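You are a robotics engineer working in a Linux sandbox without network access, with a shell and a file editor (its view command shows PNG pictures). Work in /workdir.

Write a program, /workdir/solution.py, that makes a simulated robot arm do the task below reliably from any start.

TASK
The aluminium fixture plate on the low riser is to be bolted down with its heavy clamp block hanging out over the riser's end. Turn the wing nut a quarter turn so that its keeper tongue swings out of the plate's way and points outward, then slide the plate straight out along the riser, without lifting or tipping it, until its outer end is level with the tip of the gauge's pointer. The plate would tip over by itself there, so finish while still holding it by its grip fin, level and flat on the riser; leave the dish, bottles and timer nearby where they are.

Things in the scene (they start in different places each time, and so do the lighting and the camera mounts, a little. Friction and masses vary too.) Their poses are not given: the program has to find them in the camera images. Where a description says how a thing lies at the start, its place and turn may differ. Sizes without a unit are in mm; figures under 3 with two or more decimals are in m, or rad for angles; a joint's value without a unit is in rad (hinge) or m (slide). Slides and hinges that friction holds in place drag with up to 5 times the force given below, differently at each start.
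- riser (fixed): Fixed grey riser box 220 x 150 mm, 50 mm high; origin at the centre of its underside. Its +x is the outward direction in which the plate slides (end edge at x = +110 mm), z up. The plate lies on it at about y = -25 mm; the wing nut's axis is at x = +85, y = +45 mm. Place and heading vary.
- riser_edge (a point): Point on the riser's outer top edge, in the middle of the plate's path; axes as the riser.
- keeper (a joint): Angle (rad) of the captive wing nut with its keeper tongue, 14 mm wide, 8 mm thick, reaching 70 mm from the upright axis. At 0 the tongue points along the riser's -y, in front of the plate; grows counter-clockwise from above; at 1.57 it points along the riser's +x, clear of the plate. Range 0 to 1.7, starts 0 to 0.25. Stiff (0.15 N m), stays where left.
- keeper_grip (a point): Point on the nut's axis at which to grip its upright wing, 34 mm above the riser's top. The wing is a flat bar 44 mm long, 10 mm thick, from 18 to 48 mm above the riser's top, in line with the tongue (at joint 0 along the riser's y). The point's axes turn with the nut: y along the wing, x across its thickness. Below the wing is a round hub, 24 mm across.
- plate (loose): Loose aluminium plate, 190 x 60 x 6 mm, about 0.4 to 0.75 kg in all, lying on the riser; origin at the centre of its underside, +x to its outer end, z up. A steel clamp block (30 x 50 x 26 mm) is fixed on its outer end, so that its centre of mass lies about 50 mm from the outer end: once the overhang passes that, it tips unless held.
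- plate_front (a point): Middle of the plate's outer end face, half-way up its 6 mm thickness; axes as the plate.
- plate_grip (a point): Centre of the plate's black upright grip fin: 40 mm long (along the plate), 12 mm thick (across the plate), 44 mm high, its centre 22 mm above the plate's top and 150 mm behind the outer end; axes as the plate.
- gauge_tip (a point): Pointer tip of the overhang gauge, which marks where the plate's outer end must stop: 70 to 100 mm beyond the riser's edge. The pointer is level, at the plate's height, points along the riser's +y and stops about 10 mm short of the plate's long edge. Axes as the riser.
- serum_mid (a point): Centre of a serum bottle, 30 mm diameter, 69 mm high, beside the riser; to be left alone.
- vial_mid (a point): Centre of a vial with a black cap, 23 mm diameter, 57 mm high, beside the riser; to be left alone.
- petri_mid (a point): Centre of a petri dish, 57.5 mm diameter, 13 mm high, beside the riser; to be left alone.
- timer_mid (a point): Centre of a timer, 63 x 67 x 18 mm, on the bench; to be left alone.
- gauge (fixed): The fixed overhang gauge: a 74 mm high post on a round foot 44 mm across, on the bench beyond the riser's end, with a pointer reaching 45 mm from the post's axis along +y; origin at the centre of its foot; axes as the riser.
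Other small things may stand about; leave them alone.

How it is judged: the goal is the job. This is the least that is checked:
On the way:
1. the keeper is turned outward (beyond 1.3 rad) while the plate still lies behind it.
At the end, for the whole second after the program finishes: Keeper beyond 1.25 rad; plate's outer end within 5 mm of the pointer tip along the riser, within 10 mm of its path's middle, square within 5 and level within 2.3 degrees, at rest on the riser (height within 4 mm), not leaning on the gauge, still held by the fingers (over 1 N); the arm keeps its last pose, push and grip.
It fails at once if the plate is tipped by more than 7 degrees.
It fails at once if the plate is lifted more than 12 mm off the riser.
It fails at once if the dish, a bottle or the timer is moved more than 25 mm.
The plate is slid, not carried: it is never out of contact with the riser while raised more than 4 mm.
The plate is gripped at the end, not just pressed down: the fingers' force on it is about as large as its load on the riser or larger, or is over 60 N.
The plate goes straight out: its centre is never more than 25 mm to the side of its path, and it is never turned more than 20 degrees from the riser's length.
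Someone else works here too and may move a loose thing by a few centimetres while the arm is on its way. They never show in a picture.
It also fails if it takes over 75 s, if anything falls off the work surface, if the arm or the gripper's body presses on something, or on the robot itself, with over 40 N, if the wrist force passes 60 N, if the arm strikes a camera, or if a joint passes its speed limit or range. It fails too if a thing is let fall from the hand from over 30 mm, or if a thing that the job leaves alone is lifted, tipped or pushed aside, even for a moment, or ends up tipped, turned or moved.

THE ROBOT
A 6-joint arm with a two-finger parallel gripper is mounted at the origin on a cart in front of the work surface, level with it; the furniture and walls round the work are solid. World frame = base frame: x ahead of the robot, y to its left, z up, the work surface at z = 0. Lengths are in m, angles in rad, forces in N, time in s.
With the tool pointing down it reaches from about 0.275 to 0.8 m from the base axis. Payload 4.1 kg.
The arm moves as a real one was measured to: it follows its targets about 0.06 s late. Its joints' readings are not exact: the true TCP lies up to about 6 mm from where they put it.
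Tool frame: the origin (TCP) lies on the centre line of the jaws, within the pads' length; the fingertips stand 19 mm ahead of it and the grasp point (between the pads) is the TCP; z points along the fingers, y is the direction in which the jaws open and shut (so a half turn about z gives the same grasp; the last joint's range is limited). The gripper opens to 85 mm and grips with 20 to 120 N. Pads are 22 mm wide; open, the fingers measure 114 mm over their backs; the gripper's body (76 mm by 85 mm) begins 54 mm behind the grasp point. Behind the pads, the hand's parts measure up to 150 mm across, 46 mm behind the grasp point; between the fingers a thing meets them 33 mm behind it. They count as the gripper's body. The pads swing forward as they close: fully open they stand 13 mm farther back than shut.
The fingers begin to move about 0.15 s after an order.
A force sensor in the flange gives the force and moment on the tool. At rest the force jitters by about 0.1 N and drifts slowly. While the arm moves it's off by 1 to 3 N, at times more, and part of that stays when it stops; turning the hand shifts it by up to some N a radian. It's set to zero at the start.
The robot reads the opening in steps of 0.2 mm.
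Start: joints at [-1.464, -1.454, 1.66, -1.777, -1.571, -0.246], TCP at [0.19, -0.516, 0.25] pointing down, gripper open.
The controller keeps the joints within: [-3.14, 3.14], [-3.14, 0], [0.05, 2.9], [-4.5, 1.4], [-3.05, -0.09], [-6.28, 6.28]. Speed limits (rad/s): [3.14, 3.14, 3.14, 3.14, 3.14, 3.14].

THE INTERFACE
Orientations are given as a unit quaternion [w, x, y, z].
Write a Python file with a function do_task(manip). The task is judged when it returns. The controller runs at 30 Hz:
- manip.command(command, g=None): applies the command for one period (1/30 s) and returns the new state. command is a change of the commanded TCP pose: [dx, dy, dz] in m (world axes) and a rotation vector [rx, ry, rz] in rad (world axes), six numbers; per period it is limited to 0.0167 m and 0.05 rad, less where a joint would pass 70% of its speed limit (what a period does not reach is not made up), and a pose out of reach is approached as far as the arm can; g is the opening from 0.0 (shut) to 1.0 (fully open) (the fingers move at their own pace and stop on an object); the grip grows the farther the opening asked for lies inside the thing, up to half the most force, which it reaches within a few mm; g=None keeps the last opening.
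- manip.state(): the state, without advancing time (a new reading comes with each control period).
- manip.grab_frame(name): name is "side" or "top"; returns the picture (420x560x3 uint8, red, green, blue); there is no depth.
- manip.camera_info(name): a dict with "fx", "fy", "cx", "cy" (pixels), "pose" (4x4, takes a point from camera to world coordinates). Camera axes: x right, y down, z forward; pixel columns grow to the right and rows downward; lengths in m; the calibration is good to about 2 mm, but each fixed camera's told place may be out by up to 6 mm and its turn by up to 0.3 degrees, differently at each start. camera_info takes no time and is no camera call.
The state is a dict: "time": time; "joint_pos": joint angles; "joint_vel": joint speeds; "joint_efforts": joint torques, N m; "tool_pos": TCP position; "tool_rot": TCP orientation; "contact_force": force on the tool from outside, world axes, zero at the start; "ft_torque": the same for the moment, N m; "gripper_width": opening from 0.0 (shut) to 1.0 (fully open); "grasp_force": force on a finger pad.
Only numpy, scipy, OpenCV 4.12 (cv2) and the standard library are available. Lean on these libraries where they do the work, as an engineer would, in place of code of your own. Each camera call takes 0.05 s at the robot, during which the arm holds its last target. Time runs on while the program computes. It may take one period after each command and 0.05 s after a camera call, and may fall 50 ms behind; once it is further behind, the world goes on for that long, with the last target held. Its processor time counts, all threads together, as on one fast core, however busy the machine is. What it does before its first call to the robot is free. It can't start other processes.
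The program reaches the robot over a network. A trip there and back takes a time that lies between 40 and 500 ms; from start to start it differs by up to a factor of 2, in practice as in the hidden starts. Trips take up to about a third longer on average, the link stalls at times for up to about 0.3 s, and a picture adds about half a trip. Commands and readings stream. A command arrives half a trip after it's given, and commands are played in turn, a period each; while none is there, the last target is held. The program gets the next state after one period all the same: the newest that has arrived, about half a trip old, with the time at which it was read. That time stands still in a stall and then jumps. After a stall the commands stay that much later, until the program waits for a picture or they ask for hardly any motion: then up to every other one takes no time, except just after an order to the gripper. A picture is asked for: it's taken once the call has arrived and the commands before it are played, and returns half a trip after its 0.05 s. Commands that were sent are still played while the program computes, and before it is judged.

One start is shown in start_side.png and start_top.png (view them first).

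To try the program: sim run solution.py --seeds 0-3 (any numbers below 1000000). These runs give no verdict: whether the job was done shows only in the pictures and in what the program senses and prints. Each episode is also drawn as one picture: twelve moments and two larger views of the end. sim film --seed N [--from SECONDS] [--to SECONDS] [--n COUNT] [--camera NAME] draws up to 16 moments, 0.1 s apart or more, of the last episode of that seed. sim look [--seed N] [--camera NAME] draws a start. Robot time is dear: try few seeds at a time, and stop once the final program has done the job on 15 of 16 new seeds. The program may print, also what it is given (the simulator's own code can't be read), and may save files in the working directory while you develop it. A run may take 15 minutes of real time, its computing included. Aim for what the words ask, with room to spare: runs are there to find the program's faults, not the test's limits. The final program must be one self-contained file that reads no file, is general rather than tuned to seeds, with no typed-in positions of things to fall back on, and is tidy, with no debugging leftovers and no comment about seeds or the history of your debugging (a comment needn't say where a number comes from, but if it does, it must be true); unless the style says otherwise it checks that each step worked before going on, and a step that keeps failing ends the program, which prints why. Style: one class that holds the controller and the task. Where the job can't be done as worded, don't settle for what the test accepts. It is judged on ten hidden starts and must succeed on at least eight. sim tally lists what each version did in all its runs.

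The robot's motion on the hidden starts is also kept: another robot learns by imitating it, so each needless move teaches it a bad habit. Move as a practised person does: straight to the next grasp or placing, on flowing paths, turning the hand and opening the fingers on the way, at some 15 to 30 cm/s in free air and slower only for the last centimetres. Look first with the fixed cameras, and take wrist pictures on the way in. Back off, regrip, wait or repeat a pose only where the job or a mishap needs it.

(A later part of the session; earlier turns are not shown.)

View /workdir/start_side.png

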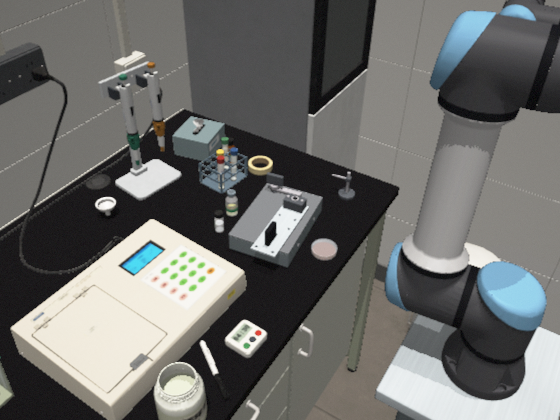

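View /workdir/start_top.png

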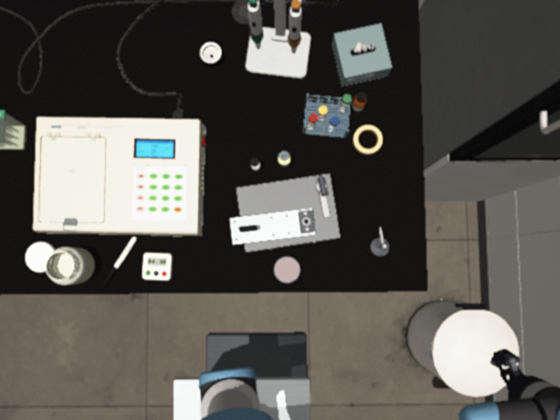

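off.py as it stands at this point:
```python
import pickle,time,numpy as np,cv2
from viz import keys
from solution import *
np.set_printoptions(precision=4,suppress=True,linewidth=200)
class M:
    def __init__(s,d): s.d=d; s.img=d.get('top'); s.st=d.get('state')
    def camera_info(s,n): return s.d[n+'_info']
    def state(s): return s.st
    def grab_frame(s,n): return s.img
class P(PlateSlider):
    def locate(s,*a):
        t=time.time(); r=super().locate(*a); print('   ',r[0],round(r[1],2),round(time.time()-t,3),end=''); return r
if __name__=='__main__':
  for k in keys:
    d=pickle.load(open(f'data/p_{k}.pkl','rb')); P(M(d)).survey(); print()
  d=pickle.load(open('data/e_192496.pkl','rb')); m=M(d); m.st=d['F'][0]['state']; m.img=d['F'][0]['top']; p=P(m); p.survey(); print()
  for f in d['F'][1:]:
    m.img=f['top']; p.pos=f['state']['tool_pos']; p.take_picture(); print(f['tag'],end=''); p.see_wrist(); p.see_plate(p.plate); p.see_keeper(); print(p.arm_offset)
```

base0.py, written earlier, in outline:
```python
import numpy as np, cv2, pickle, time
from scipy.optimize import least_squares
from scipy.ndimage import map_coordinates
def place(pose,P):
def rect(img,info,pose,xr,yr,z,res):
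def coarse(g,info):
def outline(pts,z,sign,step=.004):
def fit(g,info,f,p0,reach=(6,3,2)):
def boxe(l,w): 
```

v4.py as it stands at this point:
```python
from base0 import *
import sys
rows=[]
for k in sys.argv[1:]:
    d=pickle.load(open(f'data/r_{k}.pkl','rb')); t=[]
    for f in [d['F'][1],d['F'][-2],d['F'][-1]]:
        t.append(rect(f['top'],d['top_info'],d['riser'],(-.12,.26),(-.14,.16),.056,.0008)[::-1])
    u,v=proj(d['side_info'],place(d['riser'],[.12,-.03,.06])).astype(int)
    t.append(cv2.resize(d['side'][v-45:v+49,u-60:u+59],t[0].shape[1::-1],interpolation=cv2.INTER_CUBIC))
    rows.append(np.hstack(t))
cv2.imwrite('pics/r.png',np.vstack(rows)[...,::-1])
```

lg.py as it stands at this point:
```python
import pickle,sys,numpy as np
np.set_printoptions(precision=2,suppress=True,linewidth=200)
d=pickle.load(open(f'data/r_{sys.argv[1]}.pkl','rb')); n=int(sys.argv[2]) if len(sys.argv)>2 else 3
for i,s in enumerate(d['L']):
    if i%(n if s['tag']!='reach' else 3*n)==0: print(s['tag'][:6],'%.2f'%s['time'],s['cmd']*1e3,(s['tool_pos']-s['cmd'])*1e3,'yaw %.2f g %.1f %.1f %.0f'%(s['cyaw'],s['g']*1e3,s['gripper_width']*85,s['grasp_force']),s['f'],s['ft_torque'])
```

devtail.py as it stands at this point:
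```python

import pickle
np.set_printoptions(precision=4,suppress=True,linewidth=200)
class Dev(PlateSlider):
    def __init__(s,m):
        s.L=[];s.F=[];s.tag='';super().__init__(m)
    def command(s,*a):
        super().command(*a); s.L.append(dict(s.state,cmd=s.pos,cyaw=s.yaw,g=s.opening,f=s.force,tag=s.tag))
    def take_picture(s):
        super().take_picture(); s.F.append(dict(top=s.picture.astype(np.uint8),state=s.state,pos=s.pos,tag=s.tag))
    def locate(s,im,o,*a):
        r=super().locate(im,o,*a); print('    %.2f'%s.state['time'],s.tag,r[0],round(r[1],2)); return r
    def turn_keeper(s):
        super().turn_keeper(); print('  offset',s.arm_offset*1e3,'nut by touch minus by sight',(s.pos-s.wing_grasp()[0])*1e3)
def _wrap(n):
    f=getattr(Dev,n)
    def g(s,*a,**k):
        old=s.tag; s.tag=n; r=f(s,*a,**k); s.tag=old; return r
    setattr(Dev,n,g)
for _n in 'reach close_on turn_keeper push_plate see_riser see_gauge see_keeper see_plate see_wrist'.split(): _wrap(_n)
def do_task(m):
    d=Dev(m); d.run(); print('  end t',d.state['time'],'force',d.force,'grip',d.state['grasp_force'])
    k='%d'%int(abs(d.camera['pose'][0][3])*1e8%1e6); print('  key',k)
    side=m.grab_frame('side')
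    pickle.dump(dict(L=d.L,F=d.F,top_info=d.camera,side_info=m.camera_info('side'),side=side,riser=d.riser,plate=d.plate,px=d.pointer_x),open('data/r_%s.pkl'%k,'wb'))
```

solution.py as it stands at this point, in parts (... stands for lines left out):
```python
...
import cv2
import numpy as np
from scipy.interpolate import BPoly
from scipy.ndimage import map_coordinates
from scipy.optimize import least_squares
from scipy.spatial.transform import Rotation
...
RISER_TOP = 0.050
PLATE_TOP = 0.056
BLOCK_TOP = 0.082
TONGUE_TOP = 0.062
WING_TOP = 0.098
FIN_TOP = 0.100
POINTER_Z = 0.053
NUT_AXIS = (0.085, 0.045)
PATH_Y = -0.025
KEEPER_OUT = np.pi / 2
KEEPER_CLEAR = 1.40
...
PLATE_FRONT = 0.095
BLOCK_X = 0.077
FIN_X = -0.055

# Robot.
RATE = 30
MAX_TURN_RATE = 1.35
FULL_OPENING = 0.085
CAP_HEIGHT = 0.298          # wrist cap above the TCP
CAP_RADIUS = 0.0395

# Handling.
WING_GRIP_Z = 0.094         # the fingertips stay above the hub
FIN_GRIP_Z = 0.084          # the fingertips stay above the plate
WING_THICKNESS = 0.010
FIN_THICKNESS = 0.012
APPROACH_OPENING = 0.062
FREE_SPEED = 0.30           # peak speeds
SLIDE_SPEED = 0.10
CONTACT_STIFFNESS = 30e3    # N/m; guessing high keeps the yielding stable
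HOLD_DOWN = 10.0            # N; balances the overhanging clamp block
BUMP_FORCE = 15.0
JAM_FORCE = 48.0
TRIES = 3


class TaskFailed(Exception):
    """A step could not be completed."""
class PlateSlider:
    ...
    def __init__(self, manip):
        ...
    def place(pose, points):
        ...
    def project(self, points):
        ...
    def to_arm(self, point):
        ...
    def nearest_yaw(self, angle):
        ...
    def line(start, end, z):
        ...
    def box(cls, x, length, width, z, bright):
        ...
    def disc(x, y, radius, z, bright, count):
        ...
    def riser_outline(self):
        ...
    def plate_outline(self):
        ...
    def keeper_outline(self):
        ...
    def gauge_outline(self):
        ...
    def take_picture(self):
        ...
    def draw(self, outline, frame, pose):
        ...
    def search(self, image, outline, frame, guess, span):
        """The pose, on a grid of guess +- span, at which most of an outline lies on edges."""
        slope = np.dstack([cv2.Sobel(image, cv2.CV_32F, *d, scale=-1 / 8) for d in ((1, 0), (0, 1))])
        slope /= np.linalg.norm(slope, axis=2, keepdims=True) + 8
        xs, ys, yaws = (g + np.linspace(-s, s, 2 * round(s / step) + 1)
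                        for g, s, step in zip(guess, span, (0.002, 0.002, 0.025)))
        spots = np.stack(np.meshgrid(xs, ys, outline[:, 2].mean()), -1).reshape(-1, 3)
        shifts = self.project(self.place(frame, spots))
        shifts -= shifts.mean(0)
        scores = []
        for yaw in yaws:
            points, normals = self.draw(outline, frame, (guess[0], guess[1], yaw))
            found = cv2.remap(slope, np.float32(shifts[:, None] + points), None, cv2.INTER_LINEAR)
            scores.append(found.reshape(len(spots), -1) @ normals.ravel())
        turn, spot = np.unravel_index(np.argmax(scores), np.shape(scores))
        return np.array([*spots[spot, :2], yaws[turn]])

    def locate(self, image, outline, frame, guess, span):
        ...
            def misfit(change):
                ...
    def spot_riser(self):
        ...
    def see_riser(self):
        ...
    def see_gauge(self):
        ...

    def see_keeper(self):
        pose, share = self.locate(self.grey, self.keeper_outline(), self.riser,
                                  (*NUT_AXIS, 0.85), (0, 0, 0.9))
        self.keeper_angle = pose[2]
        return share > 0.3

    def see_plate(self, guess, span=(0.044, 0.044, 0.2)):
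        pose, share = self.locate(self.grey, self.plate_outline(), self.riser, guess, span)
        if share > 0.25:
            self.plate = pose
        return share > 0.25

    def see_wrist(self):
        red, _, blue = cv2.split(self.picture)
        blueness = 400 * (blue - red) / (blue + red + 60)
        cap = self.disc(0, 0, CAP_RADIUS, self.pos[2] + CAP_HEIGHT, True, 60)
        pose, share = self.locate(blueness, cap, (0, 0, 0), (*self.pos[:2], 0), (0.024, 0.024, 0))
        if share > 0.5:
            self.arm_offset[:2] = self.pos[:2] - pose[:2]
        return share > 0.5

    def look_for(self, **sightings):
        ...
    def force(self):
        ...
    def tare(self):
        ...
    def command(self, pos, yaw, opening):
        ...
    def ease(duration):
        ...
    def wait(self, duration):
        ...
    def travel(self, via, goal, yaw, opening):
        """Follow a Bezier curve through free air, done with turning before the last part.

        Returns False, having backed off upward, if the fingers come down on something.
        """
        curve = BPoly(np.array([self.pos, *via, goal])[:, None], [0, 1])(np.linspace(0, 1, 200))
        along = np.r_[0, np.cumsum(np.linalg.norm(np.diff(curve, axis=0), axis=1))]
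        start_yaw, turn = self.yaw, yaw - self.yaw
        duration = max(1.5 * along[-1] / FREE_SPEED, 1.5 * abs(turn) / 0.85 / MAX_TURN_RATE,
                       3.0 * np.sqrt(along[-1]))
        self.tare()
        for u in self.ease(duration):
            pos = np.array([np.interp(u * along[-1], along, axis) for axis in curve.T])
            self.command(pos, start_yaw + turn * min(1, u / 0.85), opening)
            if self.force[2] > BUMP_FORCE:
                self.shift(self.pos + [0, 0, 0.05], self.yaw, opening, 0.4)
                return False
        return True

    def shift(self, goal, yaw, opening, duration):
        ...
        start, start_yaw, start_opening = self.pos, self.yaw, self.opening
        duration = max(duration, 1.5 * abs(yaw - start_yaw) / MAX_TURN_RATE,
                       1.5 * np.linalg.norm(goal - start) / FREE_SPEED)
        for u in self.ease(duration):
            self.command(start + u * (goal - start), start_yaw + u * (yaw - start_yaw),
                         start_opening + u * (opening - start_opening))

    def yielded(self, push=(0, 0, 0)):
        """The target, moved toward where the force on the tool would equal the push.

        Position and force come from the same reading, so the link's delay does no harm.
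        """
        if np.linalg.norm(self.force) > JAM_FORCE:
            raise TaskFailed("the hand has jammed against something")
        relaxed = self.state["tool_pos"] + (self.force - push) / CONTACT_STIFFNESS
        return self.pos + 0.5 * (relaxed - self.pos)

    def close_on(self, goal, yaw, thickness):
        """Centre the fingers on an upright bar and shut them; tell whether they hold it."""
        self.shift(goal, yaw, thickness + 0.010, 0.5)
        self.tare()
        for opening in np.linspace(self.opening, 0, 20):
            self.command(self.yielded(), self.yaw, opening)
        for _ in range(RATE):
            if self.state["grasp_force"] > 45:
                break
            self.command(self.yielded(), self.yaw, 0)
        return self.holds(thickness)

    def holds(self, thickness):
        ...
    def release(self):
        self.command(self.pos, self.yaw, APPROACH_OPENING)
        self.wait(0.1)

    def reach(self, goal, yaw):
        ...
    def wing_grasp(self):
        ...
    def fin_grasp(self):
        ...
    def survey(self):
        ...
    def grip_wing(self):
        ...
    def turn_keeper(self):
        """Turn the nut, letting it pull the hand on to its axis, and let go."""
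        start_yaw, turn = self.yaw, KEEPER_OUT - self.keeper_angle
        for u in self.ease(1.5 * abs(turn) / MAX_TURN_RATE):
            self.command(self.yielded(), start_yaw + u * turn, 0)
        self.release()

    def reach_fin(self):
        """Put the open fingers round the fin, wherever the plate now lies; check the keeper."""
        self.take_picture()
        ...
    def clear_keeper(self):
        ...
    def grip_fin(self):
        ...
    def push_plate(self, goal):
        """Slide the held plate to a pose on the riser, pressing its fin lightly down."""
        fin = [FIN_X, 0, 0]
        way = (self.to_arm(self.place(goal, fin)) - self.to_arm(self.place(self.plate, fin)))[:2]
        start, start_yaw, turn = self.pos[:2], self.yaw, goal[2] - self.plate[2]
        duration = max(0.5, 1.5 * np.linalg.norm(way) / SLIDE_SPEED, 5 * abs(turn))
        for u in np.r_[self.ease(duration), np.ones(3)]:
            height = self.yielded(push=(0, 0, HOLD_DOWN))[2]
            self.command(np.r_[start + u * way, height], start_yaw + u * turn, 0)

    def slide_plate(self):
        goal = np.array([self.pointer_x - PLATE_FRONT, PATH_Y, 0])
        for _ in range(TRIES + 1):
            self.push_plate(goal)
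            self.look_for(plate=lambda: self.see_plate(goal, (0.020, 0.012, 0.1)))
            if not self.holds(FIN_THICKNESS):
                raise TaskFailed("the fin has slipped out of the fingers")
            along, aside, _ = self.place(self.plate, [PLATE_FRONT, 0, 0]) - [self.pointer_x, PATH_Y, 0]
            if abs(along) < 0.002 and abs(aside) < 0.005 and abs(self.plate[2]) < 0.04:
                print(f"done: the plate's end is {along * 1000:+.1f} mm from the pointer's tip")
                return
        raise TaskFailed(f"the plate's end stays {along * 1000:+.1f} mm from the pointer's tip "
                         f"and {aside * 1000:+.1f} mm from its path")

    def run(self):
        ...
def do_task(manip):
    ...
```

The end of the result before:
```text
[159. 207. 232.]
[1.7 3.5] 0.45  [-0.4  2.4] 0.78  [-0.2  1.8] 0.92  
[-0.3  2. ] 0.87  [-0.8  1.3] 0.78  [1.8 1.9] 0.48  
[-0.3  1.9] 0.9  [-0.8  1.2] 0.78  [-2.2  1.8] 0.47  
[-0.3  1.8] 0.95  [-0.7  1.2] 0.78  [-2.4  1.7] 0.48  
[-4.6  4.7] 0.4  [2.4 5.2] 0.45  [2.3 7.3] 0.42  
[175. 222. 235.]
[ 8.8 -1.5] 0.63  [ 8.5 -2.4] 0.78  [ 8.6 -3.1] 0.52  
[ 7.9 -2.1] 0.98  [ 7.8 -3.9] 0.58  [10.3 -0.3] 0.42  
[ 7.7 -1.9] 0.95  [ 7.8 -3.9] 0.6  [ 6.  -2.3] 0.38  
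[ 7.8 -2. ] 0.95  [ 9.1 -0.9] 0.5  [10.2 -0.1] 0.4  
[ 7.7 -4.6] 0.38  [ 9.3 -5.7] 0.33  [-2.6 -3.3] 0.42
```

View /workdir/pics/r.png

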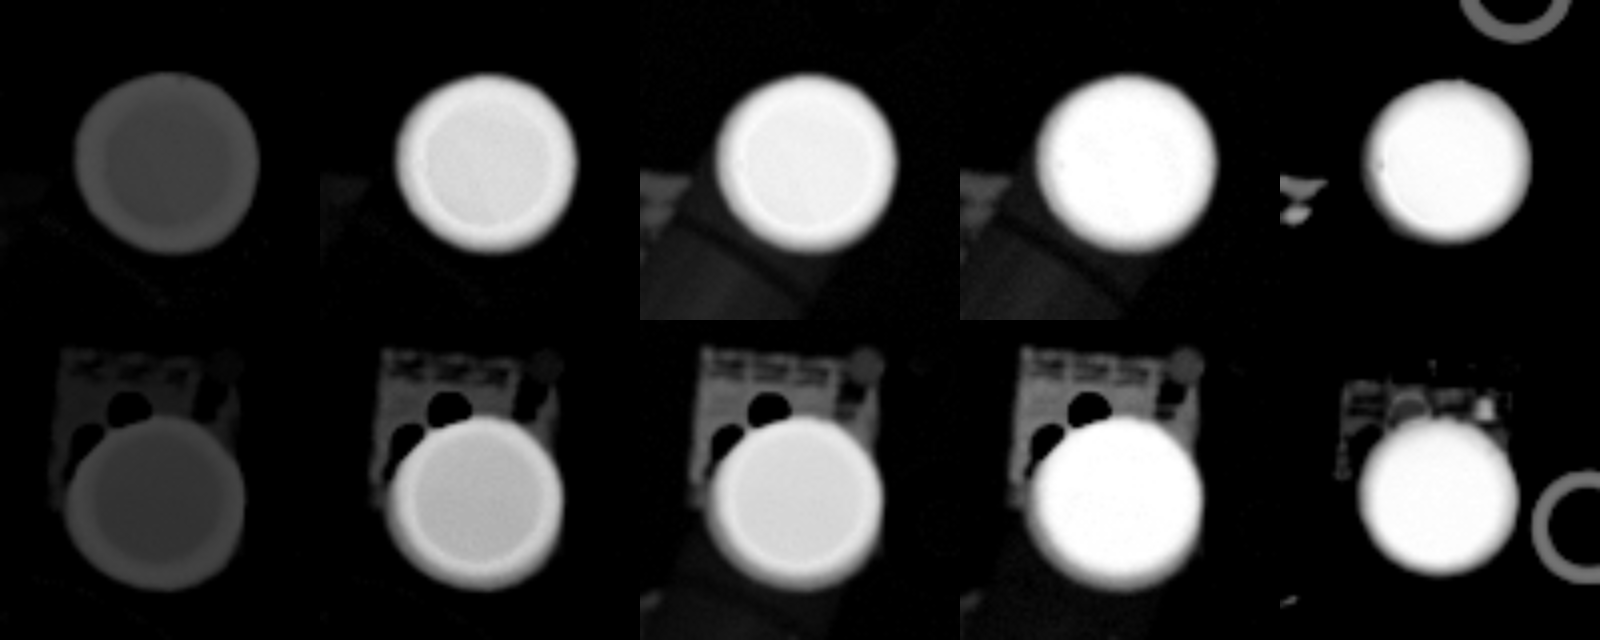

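```bash
cd /workdir; python - <<'E'
s=open('solution.py').read()
def rep(a,b):
    global s
    assert s.count(a)==1,a
    s=s.replace(a,b)
rep("CAP_RADIUS = 0.0395","CAP_RADIUS = 0.037")
rep("400 * (blue - red) / (blue + red + 60)","2.5 * (blue - 0.85 * red)")
rep("HOLD_DOWN = 10.0            # N; balances the overhanging clamp block\n","HOLD_DOWN_DEPTH = 0.0009    # gives some 10 N on the fin, to balance the overhanging block\nTOUCH_FORCE = 2.5\n")
rep("APPROACH_OPENING = 0.062\n","APPROACH_OPENING = 0.062\nRELEASE_OPENING = 0.034\n")
rep("(0.002, 0.002, 0.025)","(0.003, 0.003, 0.03)")
rep("span=(0.044, 0.044, 0.2)","span=(0.045, 0.045, 0.18)")
rep('''    def yielded(self, push=(0, 0, 0)):
        """The target, moved toward where the force on the tool would equal the push.
''','''    def yielded(self, depth=0.0):
        """The target, moved toward where the force on the tool would vanish, less a depth.
''')
rep("(self.force - push) / CONTACT_STIFFNESS","self.force / CONTACT_STIFFNESS - [0, 0, depth]")
rep("self.yielded(push=(0, 0, HOLD_DOWN))","self.yielded(HOLD_DOWN_DEPTH)")
rep('''        for opening in np.linspace(self.opening, 0, 20):
            self.command(self.yielded(), self.yaw, opening)
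        for _ in range(RATE):
            if self.state["grasp_force"] > 45:
                break
            self.command(self.yielded(), self.yaw, 0)
''','''        for opening in np.r_[np.linspace(self.opening, 0, 20), np.zeros(RATE)]:
            if opening == 0 and self.state["grasp_force"] > 45:
                break
            touching = np.linalg.norm(self.force) > TOUCH_FORCE
            self.command(self.yielded() if touching else self.pos, self.yaw, opening)
''')
rep("if opening == 0 and self.state","if self.opening == 0 and self.state")
rep("self.command(self.pos, self.yaw, APPROACH_OPENING)\n        self.wait(0.1)","self.command(self.pos, self.yaw, RELEASE_OPENING)\n        self.wait(0.1)")
rep('''        start_yaw, turn = self.yaw, yaw - self.yaw
        duration = max(1.5 * along''','''        start_yaw, turn, start_opening = self.yaw, yaw - self.yaw, self.opening
        duration = max(1.5 * along''')
rep('''            self.command(pos, start_yaw + turn * min(1, u / 0.85), opening)
''','''            self.command(pos, np.interp(u, [0, 0.85], [start_yaw, yaw]),
                         np.interp(u, [0.1, 0.5], [start_opening, opening]))
''')
rep('''            self.command(self.yielded(), start_yaw + u * turn, 0)
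        self.release()
''','''            self.command(self.yielded(), start_yaw + u * turn, 0)
        # The jaws are now centred on the wing, which is a better fix than the camera's.
        jaws = np.array([np.cos(self.yaw), np.sin(self.yaw), 0])
        self.arm_offset += (self.pos - self.to_arm([*NUT_AXIS, 0])) @ jaws * jaws
        self.release()
''')
rep("abs(self.plate[2]) < 0.04","abs(self.plate[2]) < 0.05")
rep("return share > 0.3\n","return share > 0.45\n")
open('solution.py','w').write(s)
s=open('devtail.py').read()
rep("super().turn_keeper(); print('  offset',s.arm_offset*1e3,'nut by touch minus by sight',(s.pos-s.wing_grasp()[0])*1e3)","w=s.wing_grasp()[0]; p=s.pos; o=s.arm_offset.copy(); super().turn_keeper(); print('  offset',o*1e3,'touch-sight: closed',(p-w)*1e3,'turned',(s.pos-w)*1e3,'torque %.2f'%np.median([l['ft_torque'][2] for l in s.L[-40:]]))")
rep("s.F.append(dict(top=","s.F.append(dict(top=")
rep("d=Dev(m); d.run()","side0=m.grab_frame('side'); d=Dev(m); d.run()")
rep("side=side,","side=side,side0=side0,")
open('devtail.py','w').write(s)
E
python off.py | cut -c1-200; cat solution.py devtail.py > dev.py; sim run dev.py --seeds 2-7 | grep -v drawn
```

```text
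    [ 0.5253 -0.1196 -1.6653] 0.99 0.017    [ 0.2085 -0.11    0.    ] 0.89 0.013    [0.085  0.045  0.2062] 0.59 0.015    [-0.0307 -0.0246  0.0086] 0.85 0.062
    [ 0.5816 -0.1119 -1.1963] 1.0 0.015    [ 0.1808 -0.1097  0.    ] 0.92 0.012    [0.085  0.045  0.0618] 0.64 0.015    [-0.0393 -0.0229  0.0084] 0.93 0.064
    [ 0.5448 -0.0726 -1.626 ] 0.98 0.016    [ 0.2001 -0.1104  0.    ] 1.0 0.011    [0.085  0.045  0.1419] 0.82 0.013    [-0.0339 -0.027  -0.0134] 0.92 0.054
    [ 0.5062 -0.1263 -1.3771] 1.0 0.016    [ 0.184  -0.1102  0.    ] 0.87 0.012    [0.085  0.045  0.0034] 0.52 0.014    [-0.0397 -0.0251  0.0183] 0.96 0.061
    [ 0.5434 -0.1364 -1.6332] 1.0 0.017    [ 0.1958 -0.1098  0.    ] 0.92 0.011    [0.085  0.045  0.1428] 0.7 0.014    [-0.0403 -0.0229  0.0328] 0.9 0.057
    [ 0.5556 -0.0829 -1.5305] 1.0 0.016    [ 0.2096 -0.1092  0.    ] 0.89 0.012    [0.085  0.045  0.0093] 0.82 0.013    [-0.04   -0.0254 -0.0314] 0.89 0.061
    [ 0.5284 -0.0684 -1.4792] 1.0 0.017    [ 0.1841 -0.1102  0.    ] 1.0 0.011    [0.085  0.045  0.2593] 0.73 0.013    [-0.0359 -0.024   0.018 ] 0.89 0.059
    [ 0.5913 -0.0666 -1.5546] 0.99 0.017    [ 0.1943 -0.1098  0.    ] 1.0 0.01    [0.085  0.045  0.0731] 0.75 0.015    [-0.0314 -0.0282  0.0275] 0.85 0.056
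    [ 0.5253 -0.1196 -1.6653] 0.99 0.015    [ 0.2085 -0.11    0.    ] 0.89 0.012    [0.085  0.045  0.2062] 0.59 0.015    [-0.0307 -0.0246  0.0086] 0.85 0.057
hover    [ 0.5623 -0.2104  0.    ] 0.9 0.017    [-0.0312 -0.0243  0.0134] 0.56 0.049    [0.085  0.045  0.9244] 0.39 0.014[-0.0002  0.0019  0.    ]
down    [ 0.5623 -0.2104  0.    ] 0.92 0.015    [-0.031  -0.0243  0.0132] 0.56 0.059    [0.085  0.045  1.7271] 0.41 0.014[-0.0002  0.0019  0.    ]
touch    [ 0.5622 -0.2104  0.    ] 0.9 0.016    [-0.031  -0.0243  0.0136] 0.55 0.066    [0.085  0.045  1.7245] 0.39 0.016[-0.0002  0.0018  0.    ]
turned    [ 0.5624 -0.2104  0.    ] 0.85 0.016    [-0.0311 -0.0243  0.014 ] 0.56 0.054    [0.085  0.045  0.8861] 0.36 0.017[-0.0003  0.002   0.    ]
fin    [ 0.5108 -0.0293  0.    ] 1.0 0.014    [-0.0304 -0.0246  0.0079] 0.55 0.06    [0.085 0.045 0.206] 0.61 0.014[-0.0018  0.0017  0.    ]
end    [ 0.4967 -0.1633  0.    ] 0.98 0.013    [-0.0312 -0.0243  0.0128] 0.59 0.065    [0.085  0.045  0.7187] 0.3 0.016[-0.0005  0.0012  0.    ]
seed 2: ran (14.31 s, 0.28 s of it while the program computed)
  peaks (forces smoothed over 0.04 s; joint_speed as a share of its limit): {'wrist_N': 13.14, 'joint_speed': 0.42}
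  printed:
        0.39 see_riser [ 0.5448 -0.0725 -1.626 ] 0.98
        0.39 see_gauge [ 0.2002 -0.1104  0.    ] 0.97
        0.39 see_keeper [0.085 0.045 0.143] 0.82
        0.39 see_plate [-0.0339 -0.027  -0.0133] 0.92
        3.88 see_wrist [ 0.587  -0.1608  0.    ] 0.95
      offset [-1.8835  0.9264  0.    ] touch-sight: closed [-0.1332  1.2268  0.2237] turned [-1.7006  3.211   0.2001] torque -0.67
        7.08 see_plate [-0.0343 -0.0267 -0.0075] 0.55
        8.97 see_plate [-0.0335 -0.0271 -0.0104] 0.61
        8.97 see_keeper [0.085  0.045  1.5385] 0.75
        12.72 see_plate [ 0.1058 -0.0251 -0.0212] 0.56
    done: the plate's end is +0.6 mm from the pointer's tip
      end t 12.7167 force [-0.0732  2.8016  8.9713] grip 60.02587080001831
      key 797311
seed 3: ran (14.02 s, 0.32 s of it while the program computed)
  peaks (forces smoothed over 0.04 s; joint_speed as a share of its limit): {'wrist_N': 24.02, 'joint_speed': 0.42}
  printed:
        0.39 see_riser [ 0.5062 -0.1263 -1.3771] 1.0
        0.39 see_gauge [ 0.1839 -0.1102  0.    ] 0.87
        0.39 see_keeper [0.085  0.045  0.0033] 0.55
        0.39 see_plate [-0.0397 -0.0251  0.0183] 0.97
        3.69 see_wrist [ 0.5644 -0.2076  0.    ] 1.0
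      offset [2.3142 6.5383 0.    ] touch-sight: closed [-0.4908  2.3091  0.3878] turned [-1.5363  3.3175  0.2427] torque -0.40
        7.01 see_plate [-0.0402 -0.0246  0.0277] 0.57
        8.93 see_plate [-0.0394 -0.0256  0.0273] 0.67
        8.93 see_keeper [0.085  0.045  1.5514] 0.86
        12.44 see_plate [ 0.0894 -0.0254 -0.0109] 0.56
    done: the plate's end is +0.4 mm from the pointer's tip
      end t 12.4417 force [-0.4056  3.1476  9.6047] grip 59.849111437797546
      key 322342
seed 4: ran (14.18 s, 0.28 s of it while the program computed)
  peaks (forces smoothed over 0.04 s; joint_speed as a share of its limit): {'wrist_N': 13.27, 'joint_speed': 0.42}
  printed:
        0.35 see_riser [ 0.5434 -0.1364 -1.6333] 1.0
        0.35 see_gauge [ 0.1958 -0.1098  0.    ] 0.92
        0.35 see_keeper [0.085  0.045  0.1427] 0.7
        0.35 see_plate [-0.0404 -0.0229  0.0329] 0.91
        3.62 see_wrist [ 0.5742 -0.2247  0.    ] 0.93
      offset [8.7434 0.5835 0.    ] touch-sight: closed [-0.0972  1.2809  0.2198] turned [-0.5958  2.3512  0.2476] torque -0.53
        7.09 see_plate [-0.0405 -0.0224  0.042 ] 0.6
        8.94 see_plate [-0.0402 -0.0229  0.0314] 0.6
        8.94 see_keeper [0.085  0.045  1.5333] 0.73
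        12.64 see_plate [ 0.1003 -0.0247 -0.0294] 0.53
    done: the plate's end is -0.5 mm from the pointer's tip
      end t 12.6417 force [0.2607 3.1405 7.7708] grip 59.677144289016724
      key 389126
seed 5: ran (15.03 s, 0.28 s of it while the program computed)
  peaks (forces smoothed over 0.04 s; joint_speed as a share of its limit): {'wrist_N': 12.32, 'joint_speed': 0.42}
  printed:
        0.47 see_riser [ 0.5556 -0.0829 -1.5306] 1.0
        0.47 see_gauge [ 0.2096 -0.1093  0.    ] 0.89
        0.47 see_keeper [0.085  0.045  0.0096] 0.82
        0.47 see_plate [-0.04   -0.0255 -0.0313] 0.89
        4.08 see_wrist [ 0.6  -0.17  0.  ] 0.87
      offset [3.9807 3.947  0.    ] touch-sight: closed [-0.0303  0.2537  0.0462] turned [-1.3547  1.7073  0.2073] torque -0.09
        7.50 see_plate [-0.04   -0.0257 -0.0366] 0.55
        9.45 see_plate [-0.0401 -0.0253 -0.0355] 0.63
        9.45 see_keeper [0.085  0.045  1.5409] 0.77
        13.39 see_plate [ 0.1143 -0.0258 -0.0123] 0.53
    done: the plate's end is -0.3 mm from the pointer's tip
      end t 13.3917 force [0.1833 2.6096 8.4279] grip 59.88417863845825
      key 831038
seed 6: ran (14.21 s, 0.29 s of it while the program computed)
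  peaks (forces smoothed over 0.04 s; joint_speed as a share of its limit): {'wrist_N': 20.82, 'joint_speed': 0.42}
  printed:
        0.40 see_riser [ 0.5284 -0.0684 -1.4793] 1.0
        0.40 see_gauge [ 0.1842 -0.1102  0.    ] 1.0
        0.40 see_keeper [0.085  0.045  0.2594] 0.73
        0.40 see_plate [-0.0359 -0.024   0.0183] 0.89
        4.08 see_wrist [ 0.5794 -0.1534  0.    ] 1.0
      offset [1.5699 4.4785 0.    ] touch-sight: closed [-0.6136  1.4901  0.3762] turned [-1.4327  2.361   0.2231] torque -0.53
        7.13 see_plate [-0.0362 -0.0231  0.0356] 0.51
        9.04 see_plate [-0.0355 -0.0238  0.014 ] 0.61
        9.04 see_keeper [0.085  0.045  1.5483] 0.77
        12.62 see_plate [ 0.0893 -0.0244 -0.0241] 0.57
    done: the plate's end is +0.1 mm from the pointer's tip
      end t 12.6167 force [-1.0323  3.4324 10.7579] grip 60.293684005737305
      key 609044
seed 7: ran (14.47 s, 0.31 s of it while the program computed)
  peaks (forces smoothed over 0.04 s; joint_speed as a share of its limit): {'wrist_N': 11.36, 'joint_speed': 0.42}
  printed:
        0.35 see_riser [ 0.5913 -0.0666 -1.5548] 0.99
        0.35 see_gauge [ 0.1943 -0.1097  0.    ] 0.95
        0.35 see_keeper [0.085  0.045  0.0728] 0.75
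        0.35 see_plate [-0.0314 -0.0282  0.0276] 0.84
        4.16 see_wrist [ 0.6354 -0.1544  0.    ] 0.97
      offset [2.2465 3.5274 0.    ] touch-sight: closed [-0.0379  0.3913  0.1234] turned [-3.2309  3.56    0.2852] torque -0.62
        7.38 see_plate [-0.0318 -0.0282  0.0277] 0.46
        9.23 see_plate [-0.0312 -0.0281  0.026 ] 0.63
        9.23 see_keeper [0.085  0.045  1.5387] 0.75
        12.91 see_plate [ 0.0993 -0.0252 -0.0091] 0.49
    done: the plate's end is +0.0 mm from the pointer's tip
      end t 12.9083 force [0.1995 3.4457 8.814 ] grip 59.96827840805054
      key 302116
6 run
```

```bash
cd /workdir; cat > chk.py <<'E'
from off import *
import sys
from base0 import fit,place,proj,rect
rows=[];dif=[]
for k in sys.argv[1:]:
    d=pickle.load(open(f'data/r_{k}.pkl','rb')); info=d['side_info']
    m=M(dict(top_info=info)); m.st=d['F'][0]['state']; m.img=d['side0']; p=PlateSlider(m); p.take_picture()
    o=p.riser_outline(); p.riser,_=p.locate(p.grey,o,(0,0,0),d['riser'],(.024,.024,.03))
    g,gs=p.locate(p.grey,p.gauge_outline()[:14],p.riser,(d['px'],-.11,0),(.012,0,0))
    o=p.plate_outline(); o=o[o[:,2]<.09]
    m.img=d['side']; p.take_picture()
    pl,sh=p.locate(p.grey,o,p.riser,d['plate'],(.009,.009,.06))
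    # ring on the block against the rear edge: apparent stretch gives the pitch
    ring=o[o[:,2]>.08]; rear=o[o[:,0]<-.08]
    a,sa=p.locate(p.grey,ring,p.riser,pl,(.006,.003,0)); b,sb=p.locate(p.grey,rear,p.riser,pl,(.006,0,0))
    m.img=d['side0']; p.take_picture(); p0,_=p.locate(p.grey,o,p.riser,(-.036,-.025,0),(.012,.009,.06))
    a0,_=p.locate(p.grey,ring,p.riser,p0,(.006,.003,0)); b0,_=p.locate(p.grey,rear,p.riser,p0,(.006,0,0))
    pitch=-np.degrees(((a[0]-b[0])-(a0[0]-b0[0]))*np.tan(np.radians(40))/.172)
    print(k,'side: end-tip %.1f mm, aside %.1f mm, yaw %.1f deg, pitch %.1f deg (shares %.2f %.2f %.2f) | top yaw %.1f'%((pl[0]+.095-g[0])*1e3,(pl[1]+.095*pl[2]+.025)*1e3,np.degrees(pl[2]),pitch,sh,sa,sb,np.degrees(d['plate'][2])))
    A,B=d['F'][0]['top'],d['F'][-1]['top']; dif.append(np.dstack([A[...,1],B[...,1],B[...,1]])[20:330,100:460])
while len(dif)%4: dif.append(dif[0]*0)
cv2.imwrite('pics/r.png',np.vstack([np.hstack(dif[i:i+4]) for i in range(0,len(dif),4)]))
E
python chk.py 797311 322342 389126 831038 609044 302116
```

View /workdir/pics/r.png

```text
797311 side: end-tip -0.6 mm, aside -2.5 mm, yaw -1.2 deg, pitch 0.0 deg (shares 0.70 0.92 0.90) | top yaw -1.2
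322342 side: end-tip -6.8 mm, aside -3.7 mm, yaw -1.6 deg, pitch -1.3 deg (shares 0.50 0.50 0.65) | top yaw -0.6
389126 side: end-tip -1.1 mm, aside -0.9 mm, yaw -0.7 deg, pitch 0.1 deg (shares 0.73 0.85 0.94) | top yaw -1.7
831038 side: end-tip -1.3 mm, aside -3.3 mm, yaw -1.5 deg, pitch -0.0 deg (shares 0.68 0.92 0.90) | top yaw -0.7
609044 side: end-tip -1.3 mm, aside -2.1 mm, yaw -1.0 deg, pitch -0.2 deg (shares 0.68 0.92 0.94) | top yaw -1.4
302116 side: end-tip -1.7 mm, aside -2.0 mm, yaw -1.0 deg, pitch -0.2 deg (shares 0.67 0.88 0.94) | top yaw -0.5
```

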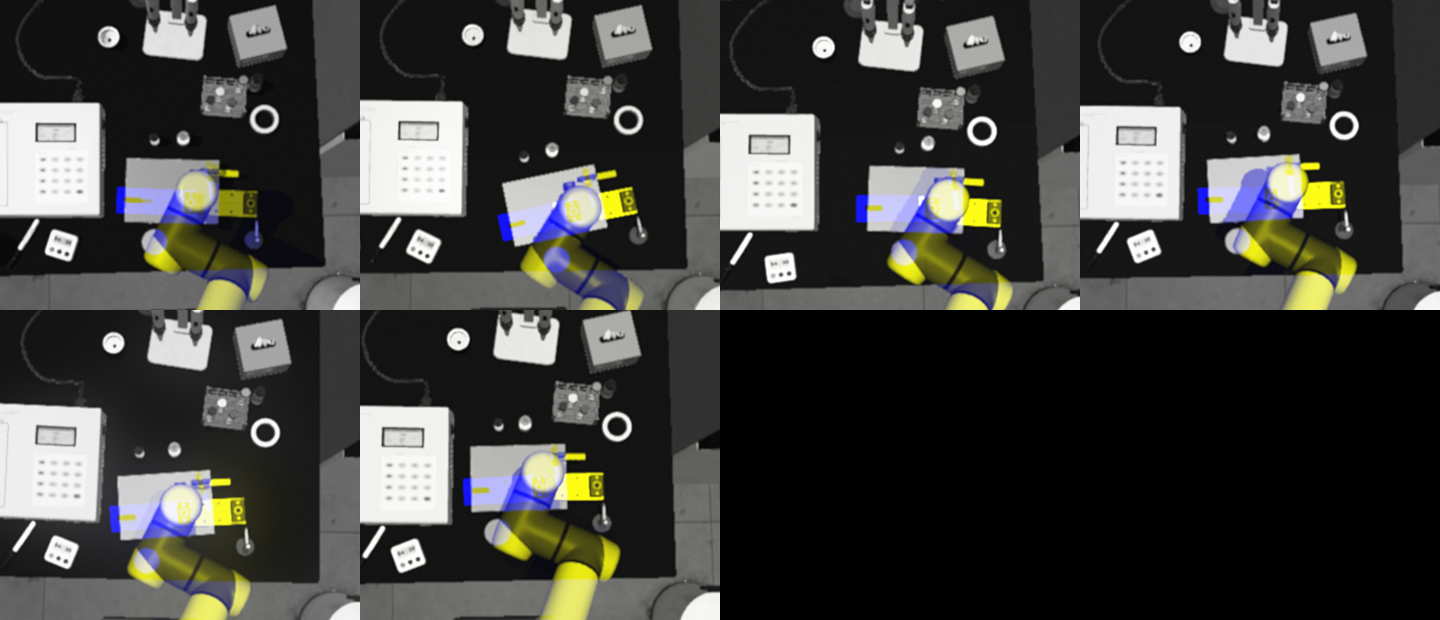

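```bash
cd /workdir; python v4.py 322342 797311; python - <<'E'
import pickle,numpy as np
from scipy.spatial.transform import Rotation as R
for k in '797311 322342 389126 831038'.split():
    d=pickle.load(open(f'data/r_{k}.pkl','rb')); s=d['F'][-1]['state']; M=R.from_quat(s['tool_rot'],scalar_first=True).as_matrix()
    print(k,np.arctan2(M[1,1],M[0,1])%np.pi,d['L'][-1]['cyaw']%np.pi,(d['riser'][2]+np.pi/2)%np.pi,M[:,2],s['ft_torque'])
E
python lg.py 322342 2 | sed -n 25,60p
```

View /workdir/pics/r.png

```text
797311 3.0865288145669987 3.086432095772157 3.0864320957721576 [ 1.51437046e-03 -2.76304372e-04 -9.99998815e-01] [ 0.72162244  0.21861055 -0.02714545]
322342 0.1938522936004378 0.19368070676634982 0.19368070676634974 [ 1.29674364e-03 -3.45144723e-04 -9.99999100e-01] [ 0.80934075  0.39347519 -0.02889138]
389126 3.0792448633968243 3.07908173030211 3.07908173030211 [ 1.44024858e-03 -3.66214843e-04 -9.99998896e-01] [ 0.82363418 -0.09379303  0.01398713]
831038 0.04040829395615771 0.04024501968125824 0.040245019681258265 [ 1.53287193e-03 -2.79637901e-04 -9.99998786e-01] [0.51305889 0.17985169 0.12258046]
close_ 4.36 [ 568.99 -194.55   94.  ] [ 0.02 -0.02  0.03] yaw -1.37 g 15.8 25.0 0 [-0.32 -0.4   0.08] [ 0.01  0.02 -0.02]
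close_ 4.42 [ 568.99 -194.55   94.  ] [ 0.01  0.05 -0.01] yaw -1.37 g 13.7 20.9 0 [-0.59 -0.21  0.19] [-0.01  0.04 -0.01]
close_ 4.49 [ 568.99 -194.55   94.  ] [0.02 0.01 0.01] yaw -1.37 g 11.6 20.0 0 [-0.52 -0.27  0.35] [-0.01  0.02  0.  ]
close_ 4.55 [ 568.99 -194.55   94.  ] [0.   0.02 0.01] yaw -1.37 g 9.5 18.3 0 [-0.54 -0.31  0.19] [-0.01  0.03  0.  ]
close_ 4.62 [ 568.99 -194.55   94.  ] [-0.02  0.04 -0.03] yaw -1.37 g 7.4 16.2 0 [-0.62 -0.41  0.14] [-0.01  0.04 -0.  ]
close_ 4.68 [ 568.94 -194.38   94.05] [ 0.02  0.26 -0.06] yaw -1.37 g 5.3 14.1 5 [-4.43  9.53  6.09] [2.6  1.01 0.11]
close_ 4.75 [ 568.8  -193.67   94.18] [ 0.1   0.22 -0.2 ] yaw -1.37 g 3.2 12.2 9 [-7.7  16.42 10.26] [4.41 1.89 0.21]
close_ 4.82 [ 568.64 -192.94   94.3 ] [ 0.16  0.19 -0.36] yaw -1.37 g 1.1 10.1 18 [-11.06  21.36  14.79] [5.57 2.65 0.37]
close_ 4.88 [ 568.5  -192.24   94.39] [ 0.26 -0.24 -0.24] yaw -1.37 g 0.0 8.9 59 [-8.59 14.89  9.77] [3.99 2.14 0.38]
turn_k 4.95 [ 568.5  -192.04   94.39] [ 0.14 -0.18 -0.19] yaw -1.37 g 0.0 8.9 58 [-4.3   7.93  3.09] [2.1  0.89 0.38]
turn_k 5.02 [ 568.52 -191.98   94.29] [ 0.04 -0.03 -0.03] yaw -1.35 g 0.0 8.9 58 [-0.14  1.72 -2.2 ] [ 0.51 -0.11  0.38]
turn_k 5.09 [ 568.55 -191.95   94.2 ] [-0.04  0.05  0.07] yaw -1.32 g 0.0 8.9 58 [ 1.6  -0.94 -3.46] [-0.12 -0.49  0.26]
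turn_k 5.16 [ 568.56 -191.94   94.16] [-0.03  0.04  0.06] yaw -1.28 g 0.0 8.9 58 [ 0.98 -0.58 -1.78] [ 0.01 -0.29 -0.37]
turn_k 5.22 [ 568.56 -191.92   94.17] [-0.01  0.05  0.04] yaw -1.23 g 0.0 8.9 59 [-0.4  -0.1   0.31] [ 0.25  0.   -0.39]
turn_k 5.28 [ 568.55 -191.89   94.21] [ 0.01  0.04 -0.02] yaw -1.17 g 0.0 8.9 59 [-0.83  0.67  0.56] [ 0.36  0.19 -0.4 ]
turn_k 5.36 [ 568.54 -191.86   94.23] [ 0.03  0.02 -0.02] yaw -1.10 g 0.0 8.9 59 [-0.86  1.08  1.59] [ 0.44  0.26 -0.39]
turn_k 5.42 [ 568.53 -191.8    94.25] [ 0.02 -0.   -0.03] yaw -1.03 g 0.0 8.9 59 [-1.02  1.12  1.01] [ 0.43  0.18 -0.4 ]
turn_k 5.48 [ 568.51 -191.76   94.25] [-0.    0.02 -0.05] yaw -0.95 g 0.0 8.9 59 [-1.33  0.9   0.85] [ 0.45  0.2  -0.41]
turn_k 5.55 [ 568.48 -191.7    94.23] [ 0.03 -0.02  0.02] yaw -0.87 g 0.0 8.9 59 [-0.75  0.75  0.1 ] [ 0.5   0.25 -0.39]
turn_k 5.62 [ 568.46 -191.66   94.24] [ 0.    0.02 -0.02] yaw -0.79 g 0.0 8.9 59 [-1.41  1.16  0.61] [ 0.53  0.33 -0.41]
turn_k 5.68 [ 568.41 -191.6    94.24] [ 0.02  0.02 -0.04] yaw -0.70 g 0.0 8.9 59 [-2.36  1.27  1.74] [ 0.6   0.41 -0.42]
turn_k 5.75 [ 568.36 -191.53   94.28] [ 0.04 -0.02 -0.07] yaw -0.61 g 0.0 8.9 59 [-2.12  1.7   2.07] [ 0.66  0.54 -0.42]
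turn_k 5.83 [ 568.31 -191.49   94.26] [ 0.03  0.05 -0.06] yaw -0.52 g 0.0 8.9 59 [-2.33  1.27  1.32] [ 0.64  0.56 -0.4 ]
turn_k 5.89 [ 568.25 -191.42   94.26] [ 0.03  0.06 -0.05] yaw -0.44 g 0.0 8.9 59 [-3.25  1.87  1.46] [ 0.61  0.57 -0.42]
turn_k 5.95 [ 568.16 -191.33   94.25] [ 0.06 -0.03 -0.03] yaw -0.35 g 0.0 8.9 59 [-2.43  0.86  1.32] [ 0.59  0.61 -0.42]
turn_k 6.03 [ 568.1  -191.3    94.27] [ 0.03  0.04 -0.08] yaw -0.27 g 0.0 8.9 59 [-3.82  0.57  1.44] [ 0.59  0.74 -0.42]
turn_k 6.09 [ 568.01 -191.26   94.26] [ 0.05  0.   -0.05] yaw -0.19 g 0.0 8.9 59 [-3.21  0.02  1.55] [ 0.51  0.68 -0.39]
turn_k 6.14 [ 567.95 -191.25   94.26] [ 0.05  0.02 -0.03] yaw -0.11 g 0.0 8.9 59 [-3.27 -0.63  1.63] [ 0.51  0.73 -0.39]
turn_k 6.21 [ 567.88 -191.22   94.26] [ 0.05  0.06 -0.05] yaw -0.04 g 0.0 8.9 59 [-3.41 -0.96  2.01] [ 0.46  0.71 -0.4 ]
turn_k 6.29 [ 567.81 -191.19   94.27] [ 0.02  0.   -0.06] yaw 0.02 g 0.0 8.9 59 [-3.2  -0.03  1.54] [ 0.42  0.71 -0.39]
turn_k 6.36 [ 567.73 -191.18   94.26] [ 0.02 -0.01 -0.06] yaw 0.07 g 0.0 8.9 59 [-2.92  0.02  0.92] [ 0.36  0.74 -0.39]
turn_k 6.42 [ 567.66 -191.19   94.25] [ 0.01  0.03 -0.05] yaw 0.12 g 0.0 8.9 59 [-2.55 -0.86  0.87] [ 0.28  0.69 -0.4 ]
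turn_k 6.48 [ 567.59 -191.21   94.24] [ 0.02  0.04 -0.05] yaw 0.15 g 0.0 8.9 59 [-2.64 -1.52  1.31] [ 0.21  0.64 -0.38]
turn_k 6.54 [ 567.5  -191.25   94.23] [ 0.05  0.05 -0.03] yaw 0.18 g 0.0 8.9 59 [-2.64 -1.54  0.91] [ 0.17  0.62 -0.38]
turn_k 6.62 [ 567.47 -191.24   94.23] [ 0.04  0.04 -0.02] yaw 0.19 g 0.0 8.9 59 [-1.74 -1.27  1.53] [ 0.2   0.52 -0.39]
turn_k 6.69 [ 567.46 -191.24   94.24] [-0.    0.02 -0.03] yaw 0.19 g 34.0 8.9 59 [-1.77 -1.02  0.68] [ 0.24  0.41 -0.39]
```

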